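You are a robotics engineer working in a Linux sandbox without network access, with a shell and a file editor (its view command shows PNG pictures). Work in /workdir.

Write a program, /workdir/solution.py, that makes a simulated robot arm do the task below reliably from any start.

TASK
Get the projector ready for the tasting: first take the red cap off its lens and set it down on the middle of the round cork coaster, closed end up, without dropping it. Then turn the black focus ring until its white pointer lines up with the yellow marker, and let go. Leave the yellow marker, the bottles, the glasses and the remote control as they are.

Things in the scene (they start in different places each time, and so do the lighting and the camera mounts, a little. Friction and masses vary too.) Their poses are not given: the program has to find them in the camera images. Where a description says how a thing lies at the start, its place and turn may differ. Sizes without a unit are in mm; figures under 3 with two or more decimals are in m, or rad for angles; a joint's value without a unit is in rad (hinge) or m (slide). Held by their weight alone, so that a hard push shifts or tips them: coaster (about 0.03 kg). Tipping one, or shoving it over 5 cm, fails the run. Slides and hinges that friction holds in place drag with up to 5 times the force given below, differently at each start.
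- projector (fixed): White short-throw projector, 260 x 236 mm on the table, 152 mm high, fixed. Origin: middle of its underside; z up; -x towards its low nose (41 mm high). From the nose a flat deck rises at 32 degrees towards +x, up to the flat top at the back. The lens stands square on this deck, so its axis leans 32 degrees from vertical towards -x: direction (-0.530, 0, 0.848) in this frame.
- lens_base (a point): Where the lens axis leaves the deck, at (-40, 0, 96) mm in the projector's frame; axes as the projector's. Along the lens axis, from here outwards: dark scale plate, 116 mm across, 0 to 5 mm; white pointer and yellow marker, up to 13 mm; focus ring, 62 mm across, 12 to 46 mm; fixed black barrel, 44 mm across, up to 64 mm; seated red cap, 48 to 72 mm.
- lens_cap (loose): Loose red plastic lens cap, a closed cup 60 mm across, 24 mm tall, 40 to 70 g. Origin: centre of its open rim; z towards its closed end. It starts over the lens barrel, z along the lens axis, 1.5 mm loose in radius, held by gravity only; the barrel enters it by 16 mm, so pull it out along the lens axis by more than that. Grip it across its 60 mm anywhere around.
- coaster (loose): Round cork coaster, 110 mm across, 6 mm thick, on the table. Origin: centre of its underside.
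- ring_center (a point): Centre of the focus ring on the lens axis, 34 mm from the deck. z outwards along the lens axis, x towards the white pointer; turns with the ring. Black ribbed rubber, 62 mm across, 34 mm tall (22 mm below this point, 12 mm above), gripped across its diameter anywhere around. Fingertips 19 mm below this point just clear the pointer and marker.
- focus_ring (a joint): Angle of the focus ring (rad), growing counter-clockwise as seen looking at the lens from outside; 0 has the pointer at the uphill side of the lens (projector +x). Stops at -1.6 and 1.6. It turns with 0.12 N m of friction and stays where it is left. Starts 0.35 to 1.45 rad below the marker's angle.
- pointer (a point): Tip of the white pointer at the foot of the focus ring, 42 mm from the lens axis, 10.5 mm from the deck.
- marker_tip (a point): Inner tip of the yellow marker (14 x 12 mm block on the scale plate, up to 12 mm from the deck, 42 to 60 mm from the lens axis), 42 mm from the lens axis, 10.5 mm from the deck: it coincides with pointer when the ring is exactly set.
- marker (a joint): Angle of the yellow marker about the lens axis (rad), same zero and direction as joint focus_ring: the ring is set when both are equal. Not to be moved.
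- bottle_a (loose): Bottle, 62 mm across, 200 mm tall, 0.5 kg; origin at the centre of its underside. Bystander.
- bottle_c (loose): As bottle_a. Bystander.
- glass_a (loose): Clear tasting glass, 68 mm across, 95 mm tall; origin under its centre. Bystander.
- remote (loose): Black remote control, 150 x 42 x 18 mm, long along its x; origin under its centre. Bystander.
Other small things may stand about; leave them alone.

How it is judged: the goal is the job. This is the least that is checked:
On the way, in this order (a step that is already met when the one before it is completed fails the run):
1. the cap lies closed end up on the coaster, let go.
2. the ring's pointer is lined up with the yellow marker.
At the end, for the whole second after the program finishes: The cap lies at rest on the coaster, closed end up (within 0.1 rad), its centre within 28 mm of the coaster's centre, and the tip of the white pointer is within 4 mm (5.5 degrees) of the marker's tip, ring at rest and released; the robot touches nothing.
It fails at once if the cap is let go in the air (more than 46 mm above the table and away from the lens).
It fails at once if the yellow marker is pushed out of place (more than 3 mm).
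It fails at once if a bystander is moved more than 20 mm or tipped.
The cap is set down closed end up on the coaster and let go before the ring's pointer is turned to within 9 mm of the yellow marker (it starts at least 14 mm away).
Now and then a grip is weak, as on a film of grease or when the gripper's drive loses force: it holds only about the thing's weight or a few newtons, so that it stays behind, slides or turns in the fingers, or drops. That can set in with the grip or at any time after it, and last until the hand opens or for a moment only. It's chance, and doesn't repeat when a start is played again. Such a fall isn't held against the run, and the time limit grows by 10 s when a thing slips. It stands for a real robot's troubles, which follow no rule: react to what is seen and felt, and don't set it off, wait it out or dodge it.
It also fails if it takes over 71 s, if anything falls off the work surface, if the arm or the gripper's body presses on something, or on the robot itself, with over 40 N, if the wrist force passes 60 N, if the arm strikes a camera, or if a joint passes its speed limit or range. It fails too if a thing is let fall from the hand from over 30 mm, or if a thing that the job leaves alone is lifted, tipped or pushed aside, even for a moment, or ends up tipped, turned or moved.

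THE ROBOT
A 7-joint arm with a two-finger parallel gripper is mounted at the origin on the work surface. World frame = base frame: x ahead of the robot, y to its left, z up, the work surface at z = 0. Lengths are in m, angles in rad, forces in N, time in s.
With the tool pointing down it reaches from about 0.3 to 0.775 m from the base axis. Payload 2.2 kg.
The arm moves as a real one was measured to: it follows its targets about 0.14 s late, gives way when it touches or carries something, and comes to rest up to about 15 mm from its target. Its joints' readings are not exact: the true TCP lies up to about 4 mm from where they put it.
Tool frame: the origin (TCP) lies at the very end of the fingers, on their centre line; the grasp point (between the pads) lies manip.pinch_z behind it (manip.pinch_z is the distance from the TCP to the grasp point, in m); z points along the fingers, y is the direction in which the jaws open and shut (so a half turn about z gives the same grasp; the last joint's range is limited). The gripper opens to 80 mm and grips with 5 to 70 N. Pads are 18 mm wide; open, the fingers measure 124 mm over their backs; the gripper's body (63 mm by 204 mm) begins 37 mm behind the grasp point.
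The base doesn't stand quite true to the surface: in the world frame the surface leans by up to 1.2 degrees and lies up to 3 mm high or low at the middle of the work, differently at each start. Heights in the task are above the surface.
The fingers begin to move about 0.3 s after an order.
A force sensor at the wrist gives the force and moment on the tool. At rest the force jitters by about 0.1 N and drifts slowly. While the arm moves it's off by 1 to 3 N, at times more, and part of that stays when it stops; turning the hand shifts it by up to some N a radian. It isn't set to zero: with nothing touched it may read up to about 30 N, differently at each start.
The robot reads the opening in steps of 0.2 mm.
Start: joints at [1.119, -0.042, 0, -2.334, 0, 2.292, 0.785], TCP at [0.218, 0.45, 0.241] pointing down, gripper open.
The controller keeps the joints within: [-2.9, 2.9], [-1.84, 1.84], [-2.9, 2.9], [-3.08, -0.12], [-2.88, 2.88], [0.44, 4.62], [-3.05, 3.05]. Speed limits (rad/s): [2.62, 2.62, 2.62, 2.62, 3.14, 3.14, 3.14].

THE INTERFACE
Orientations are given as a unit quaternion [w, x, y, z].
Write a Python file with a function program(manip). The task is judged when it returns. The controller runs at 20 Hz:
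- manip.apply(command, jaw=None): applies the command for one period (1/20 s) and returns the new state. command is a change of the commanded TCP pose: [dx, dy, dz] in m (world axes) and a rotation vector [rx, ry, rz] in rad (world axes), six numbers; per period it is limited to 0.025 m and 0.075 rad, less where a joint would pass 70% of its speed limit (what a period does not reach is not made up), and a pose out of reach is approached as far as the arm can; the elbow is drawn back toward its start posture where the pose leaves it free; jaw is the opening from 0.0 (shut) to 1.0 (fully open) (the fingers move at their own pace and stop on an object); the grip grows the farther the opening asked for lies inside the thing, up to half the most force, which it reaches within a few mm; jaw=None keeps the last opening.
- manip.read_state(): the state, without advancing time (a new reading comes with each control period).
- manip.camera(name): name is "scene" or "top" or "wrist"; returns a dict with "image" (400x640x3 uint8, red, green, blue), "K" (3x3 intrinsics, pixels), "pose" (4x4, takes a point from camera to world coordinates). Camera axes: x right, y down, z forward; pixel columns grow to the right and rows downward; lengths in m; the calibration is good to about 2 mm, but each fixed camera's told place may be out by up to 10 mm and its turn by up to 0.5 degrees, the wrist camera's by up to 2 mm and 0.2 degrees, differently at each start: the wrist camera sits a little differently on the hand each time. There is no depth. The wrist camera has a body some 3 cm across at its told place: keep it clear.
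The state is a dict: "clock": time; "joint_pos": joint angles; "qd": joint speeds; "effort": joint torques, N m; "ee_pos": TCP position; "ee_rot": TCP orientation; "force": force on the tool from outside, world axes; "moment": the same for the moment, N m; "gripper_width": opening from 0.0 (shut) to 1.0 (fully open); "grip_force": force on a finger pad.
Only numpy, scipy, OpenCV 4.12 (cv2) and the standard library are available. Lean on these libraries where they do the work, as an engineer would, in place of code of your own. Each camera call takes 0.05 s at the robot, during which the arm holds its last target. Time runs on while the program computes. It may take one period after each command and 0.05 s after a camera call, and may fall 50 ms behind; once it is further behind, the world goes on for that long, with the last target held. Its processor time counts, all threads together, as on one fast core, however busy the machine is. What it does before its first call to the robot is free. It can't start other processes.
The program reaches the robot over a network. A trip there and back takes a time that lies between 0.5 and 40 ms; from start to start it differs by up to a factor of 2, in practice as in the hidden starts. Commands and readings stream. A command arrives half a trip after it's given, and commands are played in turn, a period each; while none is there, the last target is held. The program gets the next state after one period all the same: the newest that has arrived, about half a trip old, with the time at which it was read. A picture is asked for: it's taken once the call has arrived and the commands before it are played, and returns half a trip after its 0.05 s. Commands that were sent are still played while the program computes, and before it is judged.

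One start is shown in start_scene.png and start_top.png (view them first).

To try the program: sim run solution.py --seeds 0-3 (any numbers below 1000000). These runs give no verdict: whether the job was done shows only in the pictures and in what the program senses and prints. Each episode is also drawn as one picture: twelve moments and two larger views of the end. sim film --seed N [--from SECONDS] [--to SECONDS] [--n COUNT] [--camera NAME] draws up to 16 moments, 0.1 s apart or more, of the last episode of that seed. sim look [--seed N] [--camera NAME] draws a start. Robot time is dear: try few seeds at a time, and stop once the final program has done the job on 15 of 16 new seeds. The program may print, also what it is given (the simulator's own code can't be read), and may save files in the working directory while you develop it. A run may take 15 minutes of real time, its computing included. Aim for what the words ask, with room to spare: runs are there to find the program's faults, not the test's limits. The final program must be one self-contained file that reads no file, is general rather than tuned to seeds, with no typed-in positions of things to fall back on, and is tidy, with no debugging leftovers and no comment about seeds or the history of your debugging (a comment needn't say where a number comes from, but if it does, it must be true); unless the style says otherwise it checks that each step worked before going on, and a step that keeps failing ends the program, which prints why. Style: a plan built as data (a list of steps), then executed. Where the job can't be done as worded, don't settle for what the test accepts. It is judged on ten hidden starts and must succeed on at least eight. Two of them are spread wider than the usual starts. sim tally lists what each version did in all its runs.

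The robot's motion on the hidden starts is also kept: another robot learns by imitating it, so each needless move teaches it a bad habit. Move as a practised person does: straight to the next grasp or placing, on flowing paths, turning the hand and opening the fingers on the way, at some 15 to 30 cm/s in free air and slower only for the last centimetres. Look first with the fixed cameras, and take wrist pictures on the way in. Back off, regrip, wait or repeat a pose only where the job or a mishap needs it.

View /workdir/start_scene.png

View /workdir/start_top.png

```bash
cd /workdir; ls -la; sim --help; sim run --help; sim look --help; sim film --help; nproc; python3 -c "import matplotlib; print(matplotlib.__version__)"
```

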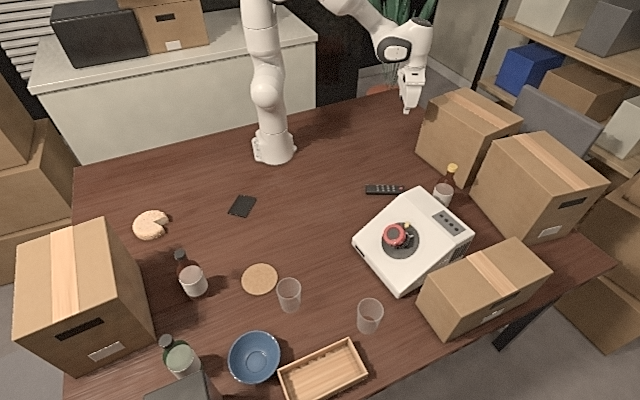

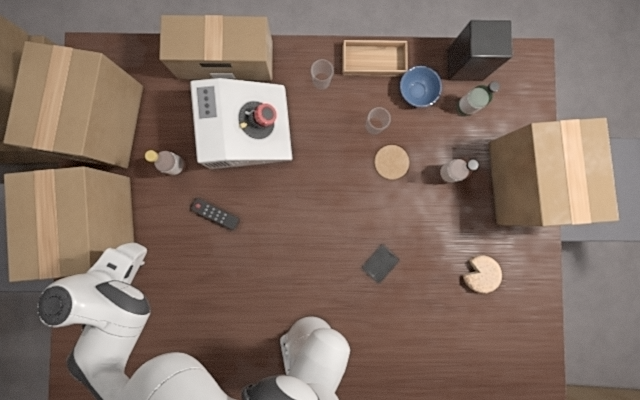

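```text
total 740
drwxr-xr-x  3 agent agent   4096 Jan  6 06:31 .
drwxr-xr-x 23 root  root    4096 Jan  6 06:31 ..
drwxr-xr-x  2 agent agent   4096 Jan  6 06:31 pics
-rw-r--r--  1 agent agent 404862 Jan  1  1970 start_scene.png
-rw-r--r--  1 agent agent 336726 Jan  1  1970 start_top.png
usage: sim [-h] {run,look,film,tally} ...

positional arguments:
  {run,look,film,tally}

options:
  -h, --help            show this help message and exit
usage: sim run [-h] [--seeds SEEDS] [--film] program

positional arguments:
  program

options:
  -h, --help     show this help message and exit
  --seeds SEEDS
  --film
usage: sim look [-h] [--seed SEED] [--camera CAMERA]

options:
  -h, --help       show this help message and exit
  --seed SEED
  --camera CAMERA
usage: sim film [-h] [--seed SEED] [--from START] [--to STOP] [--n N]
                [--camera CAMERA]

options:
  -h, --help       show this help message and exit
  --seed SEED
  --from START
  --to STOP
  --n N
  --camera CAMERA
4
Traceback (most recent call last):
  File "<string>", line 1, in <module>
    import matplotlib; print(matplotlib.__version__)
    ^^^^^^^^^^^^^^^^^
ModuleNotFoundError: No module named 'matplotlib'
```

```bash
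cd /workdir; for s in 0 1 2 3 4 5 6 7; do sim look --seed $s --camera top; done; sim look --seed 0 --camera wrist; sim look --seed 0; ls pics; sim tally; python3 -c "
import cv2,scipy,sys;print(cv2.__version__,scipy.__version__,sys.version)"
```

```text
picture: /workdir/pics/look_1.png
picture: /workdir/pics/look_2.png
picture: /workdir/pics/look_3.png
picture: /workdir/pics/look_4.png
picture: /workdir/pics/look_5.png
picture: /workdir/pics/look_6.png
picture: /workdir/pics/look_7.png
picture: /workdir/pics/look_8.png
picture: /workdir/pics/look_9.png
picture: /workdir/pics/look_10.png
look_1.png
look_10.png
look_2.png
look_3.png
look_4.png
look_5.png
look_6.png
look_7.png
look_8.png
look_9.png
no runs yet
4.12.0 1.16.1 3.13.15 (main, Aug  5 2026, 12:25:43) [GCC 15.3.0]
```

```bash
cd /workdir; python3 -c "
import cv2,numpy as np
im=[cv2.imread(f'pics/look_{i}.png') for i in range(1,11)]
print([i.shape for i in im])
cv2.imwrite('m.png',np.vstack([np.hstack(im[i:i+2]) for i in range(0,10,2)]))"
```

View /workdir/m.png

```text
[(400, 640, 3), (400, 640, 3), (400, 640, 3), (400, 640, 3), (400, 640, 3), (400, 640, 3), (400, 640, 3), (400, 640, 3), (400, 640, 3), (400, 640, 3)]
```

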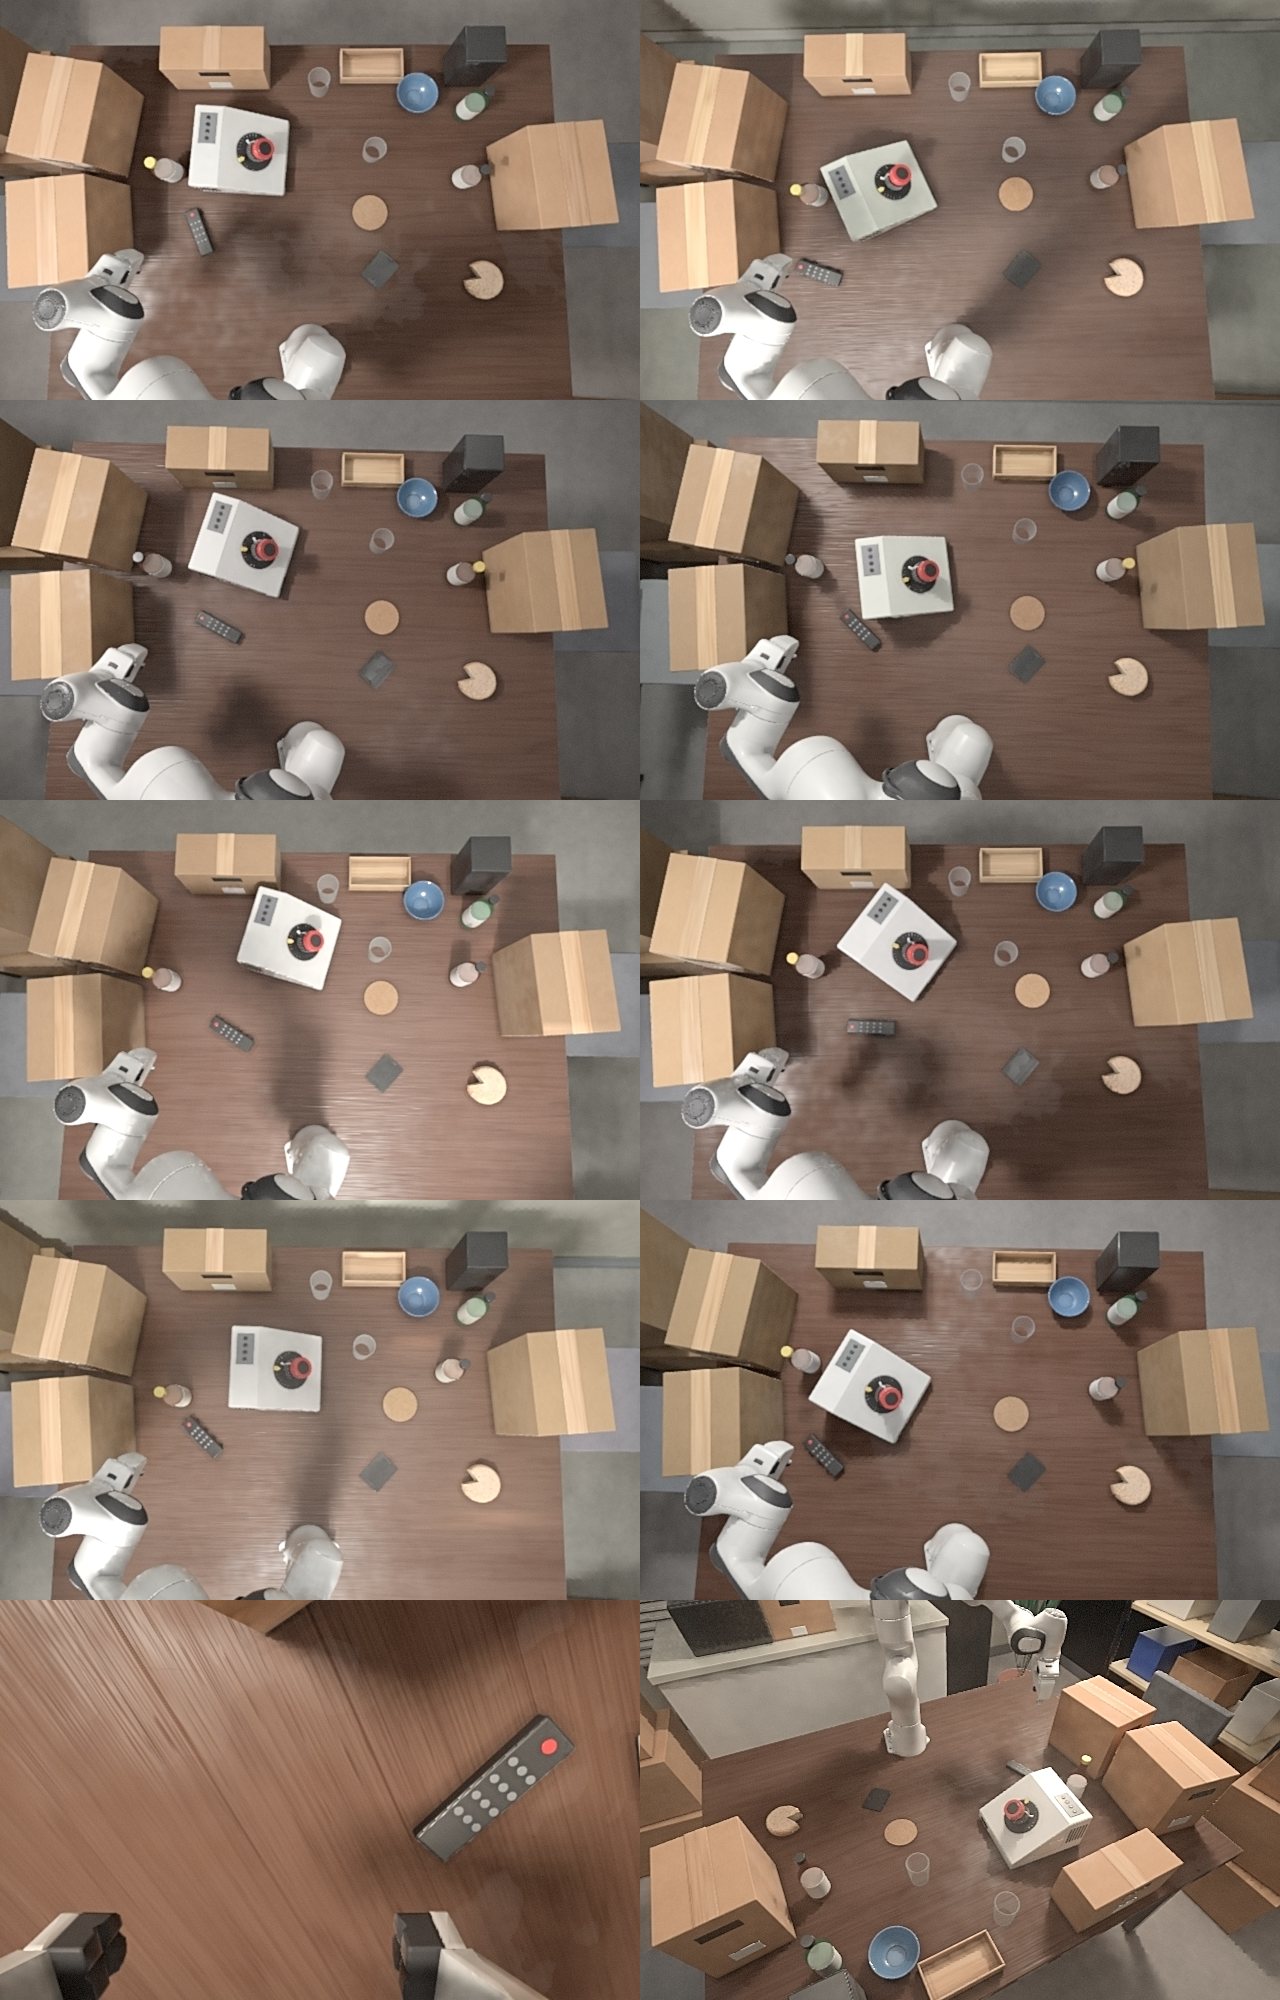

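```bash
cd /workdir; mkdir -p data; cat > cap.py <<'E'
import numpy as np, pickle, time, os
def program(manip):
    s=manip.read_state()
    d={n:manip.camera(n) for n in ("top","scene","wrist")}
    d['s']=s; d['pinch']=manip.pinch_z
    n=len([f for f in os.listdir('data') if f.startswith('st')])
    name='data/st_%d.pkl'%time.time_ns()
    pickle.dump(d,open(name,'wb'))
    print(name)
E
sim run cap.py --seeds 0-11; ls data; python3 -c "
import pickle,glob,numpy as np
np.set_printoptions(precision=4,suppress=True)
for f in sorted(glob.glob('data/st*'))[:2]:
  d=pickle.load(open(f,'rb'))
  print(d['s'],d['pinch'])
  for n in ('top','scene','wrist'): print(n,d[n].keys(),d[n]['K'],d[n]['pose'])
"
```

```text
seed 0: ran (1.46 s)
  peaks (forces smoothed over 0.04 s; joint_speed as a share of its limit): {'wrist_N': 0.02, 'joint_speed': 0.0}
  printed:
    data/st_1799217171130488941.pkl
seed 1: ran (1.46 s)
  peaks (forces smoothed over 0.04 s; joint_speed as a share of its limit): {'wrist_N': 0.02, 'joint_speed': 0.0}
  printed:
    data/st_1799217171070186693.pkl
seed 2: ran (1.46 s)
  peaks (forces smoothed over 0.04 s; joint_speed as a share of its limit): {'wrist_N': 0.02, 'joint_speed': 0.0}
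  printed:
    data/st_1799217171095847460.pkl
seed 3: ran (1.46 s)
  peaks (forces smoothed over 0.04 s; joint_speed as a share of its limit): {'wrist_N': 0.02, 'joint_speed': 0.0}
  printed:
    data/st_1799217170993844033.pkl
seed 4: ran (1.46 s)
  peaks (forces smoothed over 0.04 s; joint_speed as a share of its limit): {'wrist_N': 0.02, 'joint_speed': 0.0}
  printed:
    data/st_1799217174257793727.pkl
seed 5: ran (1.46 s)
  peaks (forces smoothed over 0.04 s; joint_speed as a share of its limit): {'wrist_N': 0.03, 'joint_speed': 0.0}
  printed:
    data/st_1799217174128971050.pkl
seed 6: ran (1.47 s)
  peaks (forces smoothed over 0.04 s; joint_speed as a share of its limit): {'wrist_N': 0.02, 'joint_speed': 0.0}
  printed:
    data/st_1799217174274031524.pkl
seed 7: ran (1.46 s)
  peaks (forces smoothed over 0.04 s; joint_speed as a share of its limit): {'wrist_N': 0.02, 'joint_speed': 0.0}
  printed:
    data/st_1799217174474000220.pkl
seed 8: ran (1.46 s)
  peaks (forces smoothed over 0.04 s; joint_speed as a share of its limit): {'wrist_N': 0.02, 'joint_speed': 0.0}
  printed:
    data/st_1799217178822920429.pkl
seed 9: ran (1.46 s)
  peaks (forces smoothed over 0.04 s; joint_speed as a share of its limit): {'wrist_N': 0.02, 'joint_speed': 0.0}
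  printed:
    data/st_1799217178744377625.pkl
seed 10: ran (1.46 s)
  peaks (forces smoothed over 0.04 s; joint_speed as a share of its limit): {'wrist_N': 0.02, 'joint_speed': 0.0}
  printed:
    data/st_1799217178892765325.pkl
seed 11: ran (1.46 s)
  peaks (forces smoothed over 0.04 s; joint_speed as a share of its limit): {'wrist_N': 0.05, 'joint_speed': 0.0}
  printed:
    data/st_1799217179151798219.pkl
12 run
st_1799217170993844033.pkl
st_1799217171070186693.pkl
st_1799217171095847460.pkl
st_1799217171130488941.pkl
st_1799217174128971050.pkl
st_1799217174257793727.pkl
st_1799217174274031524.pkl
st_1799217174474000220.pkl
st_1799217178744377625.pkl
st_1799217178822920429.pkl
st_1799217178892765325.pkl
st_1799217179151798219.pkl
{'clock': 0.0, 'joint_pos': array([ 1.1189, -0.0418,  0.0001, -2.3348,  0.    ,  2.2923,  0.7854]), 'qd': array([ 0.0002,  0.0017, -0.0004, -0.001 ,  0.    , -0.0013,  0.    ]), 'effort': array([  0.4244, -27.1156,   0.3934,  20.6935,   0.4659,   2.3045,
        -0.0627]), 'ee_pos': array([0.2182, 0.4496, 0.2409]), 'ee_rot': array([ 0.0002,  0.8475,  0.5307, -0.0003]), 'force': array([ 4.2713, -0.0638,  0.3078]), 'moment': array([-0.003 , -0.0621, -0.0368]), 'grip_force': 0.0, 'gripper_width': 0.9995031055900622} 0.0088
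top dict_keys(['image', 'K', 'pose']) [[389.6321   0.     317.9999]
 [  0.     389.6321 194.8527]
 [  0.       0.       1.    ]] [[ 0.0237 -0.9955  0.0918  0.3362]
 [-0.9997 -0.0225  0.0136 -0.0185]
 [-0.0114 -0.0921 -0.9957  1.2642]
 [ 0.      0.      0.      1.    ]]
scene dict_keys(['image', 'K', 'pose']) [[341.5252   0.     313.0771]
 [  0.     341.5252 205.7245]
 [  0.       0.       1.    ]] [[ 0.4377  0.6948 -0.5707  1.1026]
 [ 0.8991 -0.3323  0.2849 -0.3439]
 [ 0.0083 -0.6378 -0.7701  0.9476]
 [ 0.      0.      0.      1.    ]]
wrist dict_keys(['image', 'K', 'pose']) [[373.6589   0.     320.9206]
 [  0.     373.6589 199.1379]
 [  0.       0.       1.    ]] [[ 0.8995 -0.4105 -0.1495  0.2682]
 [-0.4369 -0.8456 -0.3066  0.5071]
 [-0.0005  0.3411 -0.94    0.3323]
 [ 0.      0.      0.      1.    ]]
{'clock': 0.0, 'joint_pos': array([ 1.1189, -0.0418,  0.0001, -2.3348,  0.    ,  2.2922,  0.7854]), 'qd': array([-0.0019,  0.0005,  0.0023,  0.0021,  0.0014,  0.0016,  0.0009]), 'effort': array([ -0.4149, -26.6178,  -0.4486,  20.9501,   0.4917,   2.3404,
        -0.0644]), 'ee_pos': array([0.2182, 0.4496, 0.2409]), 'ee_rot': array([ 0.0002,  0.8475,  0.5308, -0.0003]), 'force': array([ 1.3879, -8.5948, -3.9315]), 'moment': array([-0.0861,  0.0228, -0.1097]), 'grip_force': 0.0, 'gripper_width': 0.9995031055900622} 0.0088
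top dict_keys(['image', 'K', 'pose']) [[389.6321   0.     317.9999]
 [  0.     389.6321 194.8527]
 [  0.       0.       1.    ]] [[-0.0203 -0.9958  0.0894  0.3538]
 [-0.9998  0.0205  0.001  -0.0086]
 [-0.0029 -0.0894 -0.996   1.2613]
 [ 0.      0.      0.      1.    ]]
scene dict_keys(['image', 'K', 'pose']) [[341.5252   0.     313.0771]
 [  0.     341.5252 205.7245]
 [  0.       0.       1.    ]] [[ 0.4664  0.6479 -0.6022  1.1227]
 [ 0.8845 -0.3428  0.3163 -0.3548]
 [-0.0015 -0.6802 -0.733   0.9042]
 [ 0.      0.      0.      1.    ]]
wrist dict_keys(['image', 'K', 'pose']) [[373.6589   0.     320.9206]
 [  0.     373.6589 199.1379]
 [  0.       0.       1.    ]] [[ 0.8995 -0.4105 -0.1495  0.2682]
 [-0.4369 -0.8457 -0.3066  0.5071]
 [-0.0005  0.3411 -0.94    0.3323]
 [ 0.      0.      0.      1.    ]]
```

```bash
cd /workdir; ls -la data/run pics; python3 -c "
import pickle,glob,numpy as np,cv2
from scipy.spatial.transform import Rotation as Ro
np.set_printoptions(precision=4,suppress=True)
T=[];S=[]
for f in sorted(glob.glob('data/st*')):
  d=pickle.load(open(f,'rb'))
  s=d['s'];R=Ro.from_quat(s['ee_rot'],scalar_first=True).as_matrix()
  P=d['wrist']['pose']
  print(R.T@(P[:3,3]-s['ee_pos']),(R.T@P[:3,:3]).ravel())
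  for n,L in(('top',T),('scene',S)):
    im=d[n]['image'][...,::-1]
    hsv=cv2.cvtColor(np.ascontiguousarray(im),cv2.COLOR_BGR2HSV)
    c=(250,160) if n=='top' else (395,235)
    L.append(cv2.resize(im[c[1]-80:c[1]+80,c[0]-80:c[0]+80],None,fx=3,fy=3,interpolation=cv2.INTER_CUBIC))
print(R)
for n,L in(('t',T),('s',S)): cv2.imwrite(n+'.png',np.vstack([np.hstack(L[i:i+4]) for i in range(0,12,4)]))
"
```

View /workdir/t.png

View /workdir/s.png

```text
pics:
total 3364
drwxr-xr-x 2 agent agent   4096 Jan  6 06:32 .
drwxr-xr-x 4 agent agent   4096 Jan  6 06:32 ..
-rw-r--r-- 1 agent agent 340241 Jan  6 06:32 look_1.png
-rw-r--r-- 1 agent agent 398257 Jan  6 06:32 look_10.png
-rw-r--r-- 1 agent agent 330493 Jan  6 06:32 look_2.png
-rw-r--r-- 1 agent agent 340567 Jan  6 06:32 look_3.png
-rw-r--r-- 1 agent agent 339409 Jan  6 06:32 look_4.png
-rw-r--r-- 1 agent agent 325627 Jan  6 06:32 look_5.png
-rw-r--r-- 1 agent agent 344052 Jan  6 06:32 look_6.png
-rw-r--r-- 1 agent agent 321146 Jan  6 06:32 look_7.png
-rw-r--r-- 1 agent agent 342021 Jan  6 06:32 look_8.png
-rw-r--r-- 1 agent agent 332088 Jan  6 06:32 look_9.png
[ 0.0735  0.0199 -0.0914] [-0.0003 -0.9403 -0.3404  1.     -0.0001 -0.0006  0.0005 -0.3404  0.9403]
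[ 0.0735  0.0199 -0.0914] [-0.0003 -0.9403 -0.3404  1.     -0.0001 -0.0006  0.0005 -0.3404  0.9403]
[ 0.0735  0.0199 -0.0914] [-0.0003 -0.9403 -0.3404  1.     -0.0001 -0.0006  0.0005 -0.3404  0.9403]
[ 0.0735  0.0199 -0.0914] [-0.0003 -0.9403 -0.3404  1.     -0.0001 -0.0006  0.0005 -0.3404  0.9403]
[ 0.0735  0.0199 -0.0914] [-0.0003 -0.9403 -0.3403  1.     -0.0001 -0.0006  0.0005 -0.3404  0.9403]
[ 0.0735  0.0199 -0.0914] [-0.0003 -0.9403 -0.3404  1.     -0.0001 -0.0006  0.0005 -0.3404  0.9403]
[ 0.0735  0.0199 -0.0914] [-0.0003 -0.9403 -0.3404  1.     -0.0001 -0.0006  0.0005 -0.3404  0.9403]
[ 0.0735  0.0199 -0.0914] [-0.0003 -0.9403 -0.3403  1.     -0.0001 -0.0006  0.0005 -0.3403  0.9403]
[ 0.0735  0.0199 -0.0914] [-0.0003 -0.9403 -0.3404  1.     -0.0001 -0.0006  0.0005 -0.3404  0.9403]
[ 0.0735  0.0199 -0.0914] [-0.0003 -0.9403 -0.3404  1.     -0.0001 -0.0006  0.0005 -0.3404  0.9403]
[ 0.0735  0.0199 -0.0914] [-0.0003 -0.9403 -0.3404  1.     -0.0001 -0.0006  0.0005 -0.3404  0.9403]
[ 0.0735  0.0199 -0.0914] [-0.0003 -0.9403 -0.3404  1.     -0.0001 -0.0006  0.0005 -0.3404  0.9403]
[[ 0.4366  0.8997 -0.0004]
 [ 0.8997 -0.4366 -0.0007]
 [-0.0008  0.     -1.    ]]
ls: cannot access 'data/run': No such file or directory
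```

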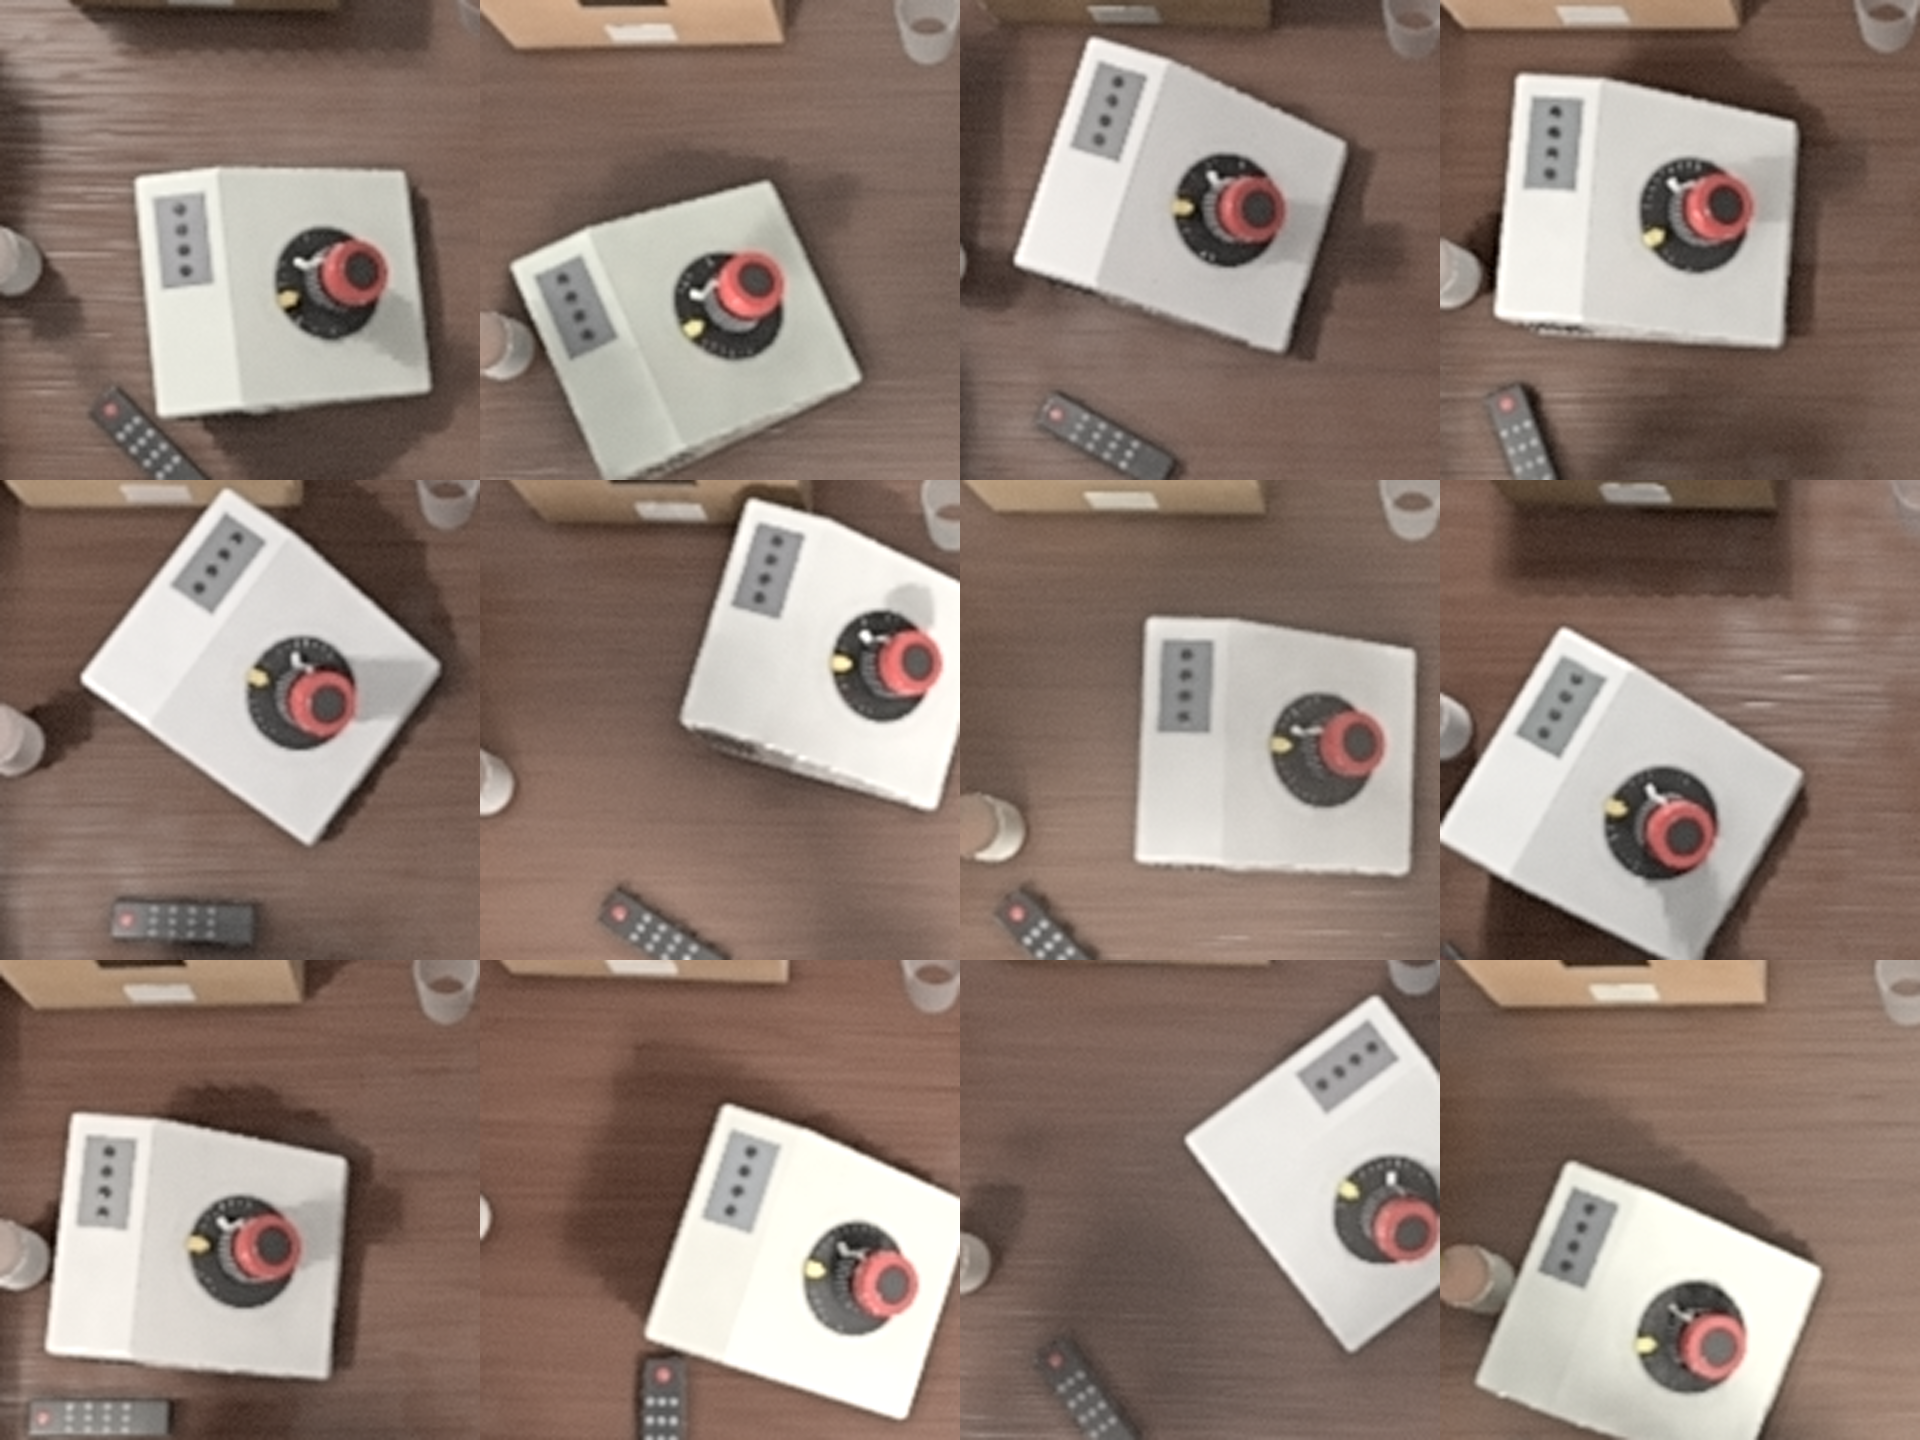

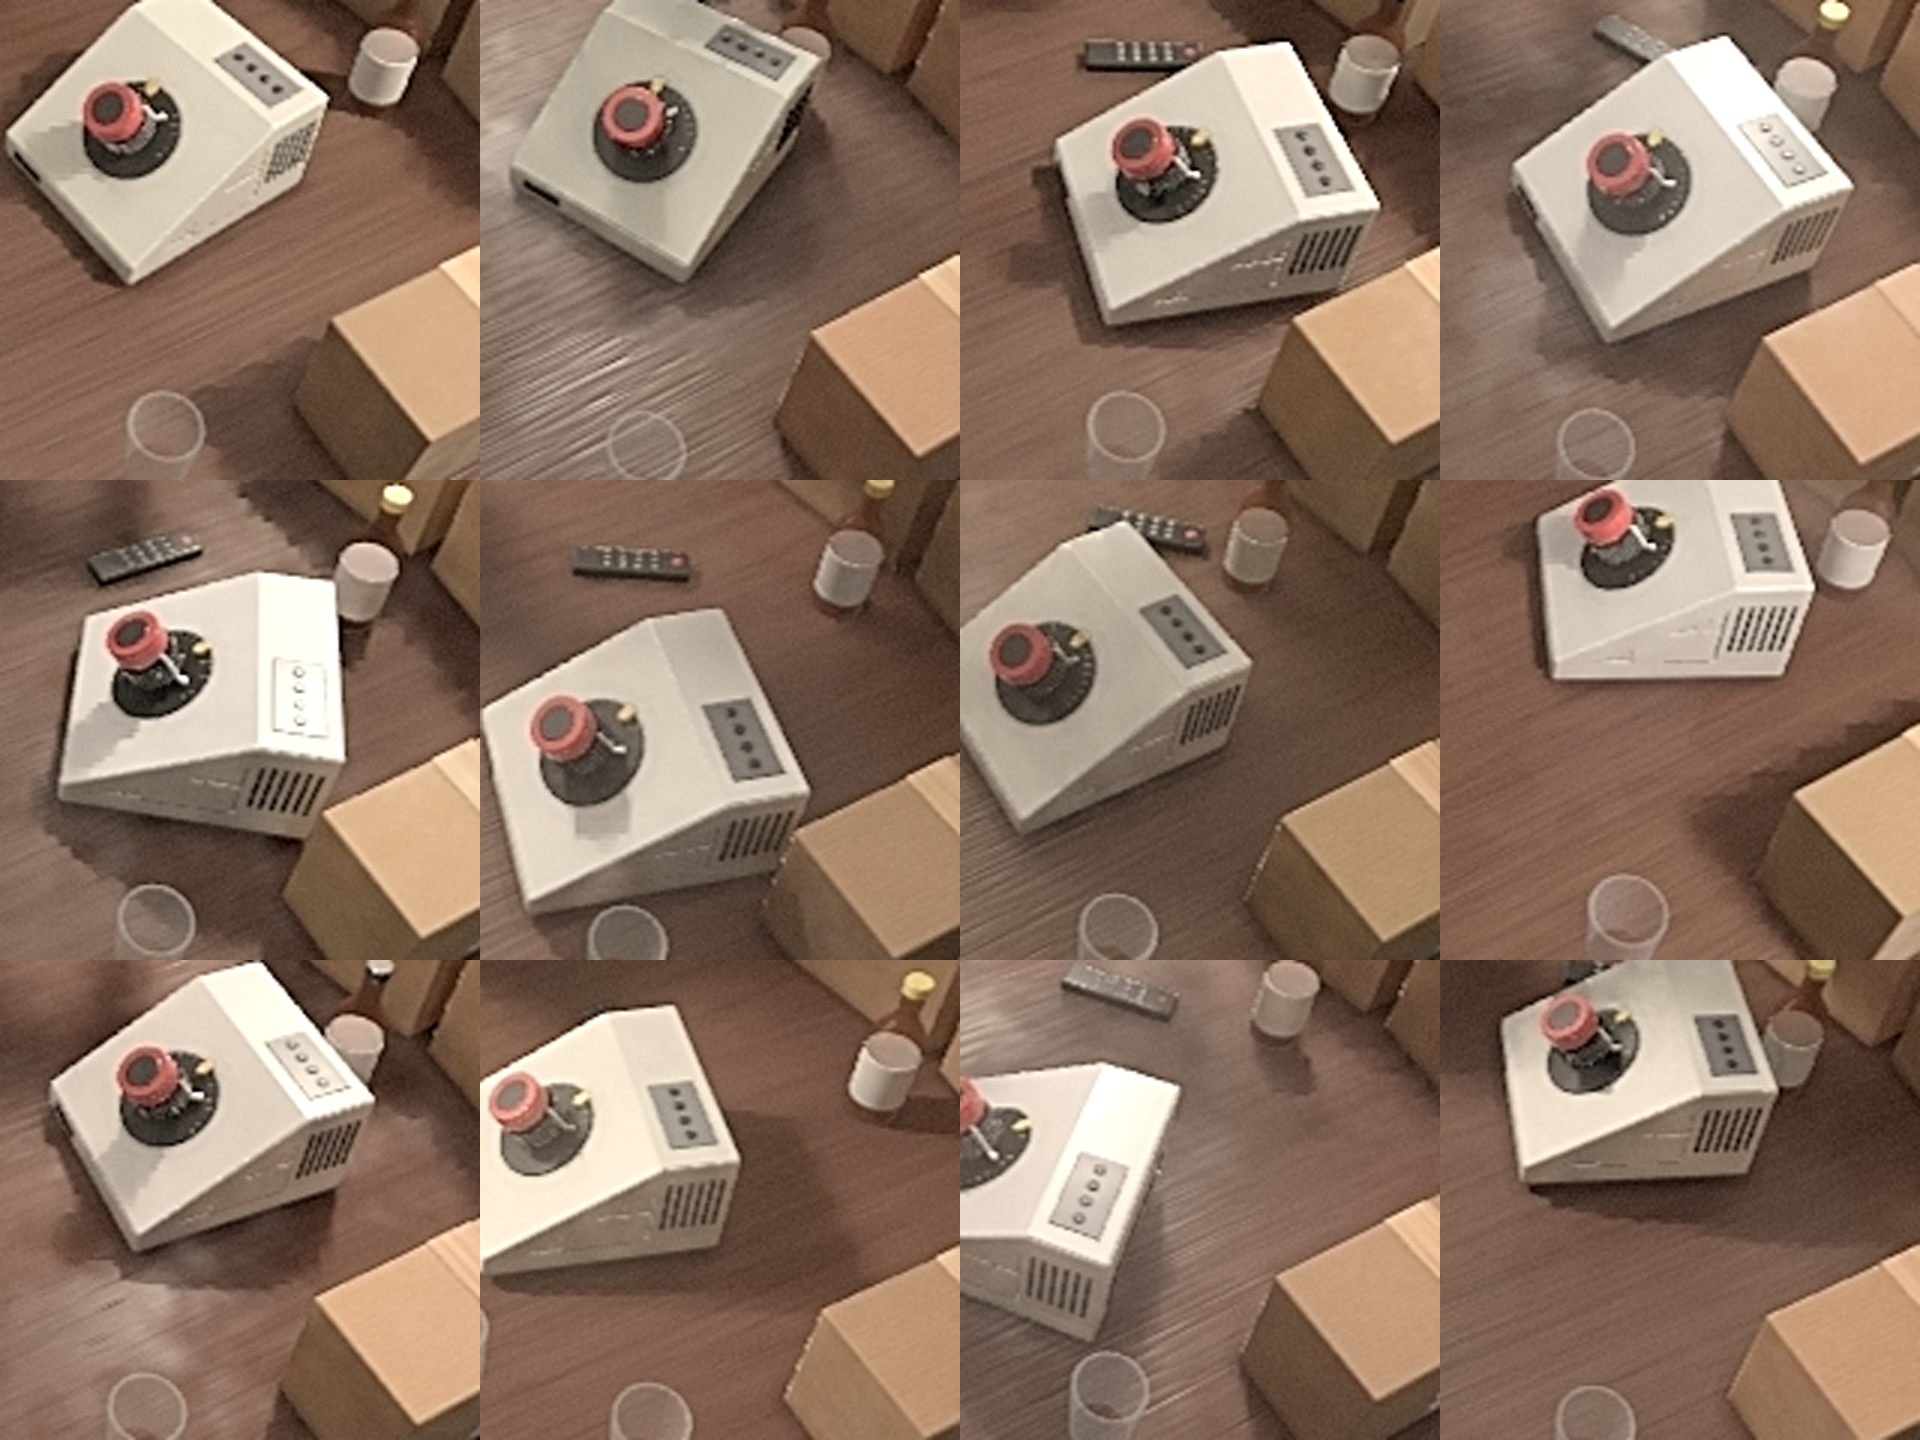

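```bash
cd /workdir; cat > v1.py <<'E'
import pickle,glob,numpy as np,cv2
T=[];S=[]
def rect(c,z):
    xs=np.arange(0.85,0.2,-0.002);ys=np.arange(0.05,-0.6,-0.002)
    X,Y=np.meshgrid(xs,ys,indexing='ij');P=np.stack([X,Y,X*0+z],-1)
    q=(P-c['pose'][:3,3])@c['pose'][:3,:3]@c['K'].T;q=(q[...,:2]/q[...,2:]).astype('f4')
    return cv2.remap(c['image'][...,::-1],q,None,cv2.INTER_CUBIC)
for f in sorted(glob.glob('data/st*')):
  d=pickle.load(open(f,'rb'))
  T+= [rect(d['top'],.095),rect(d['scene'],.095)]
cv2.imwrite('t.png',np.vstack([np.hstack(T[i:i+6]) for i in range(0,24,6)]))
E
python3 v1.py
```

View /workdir/t.png

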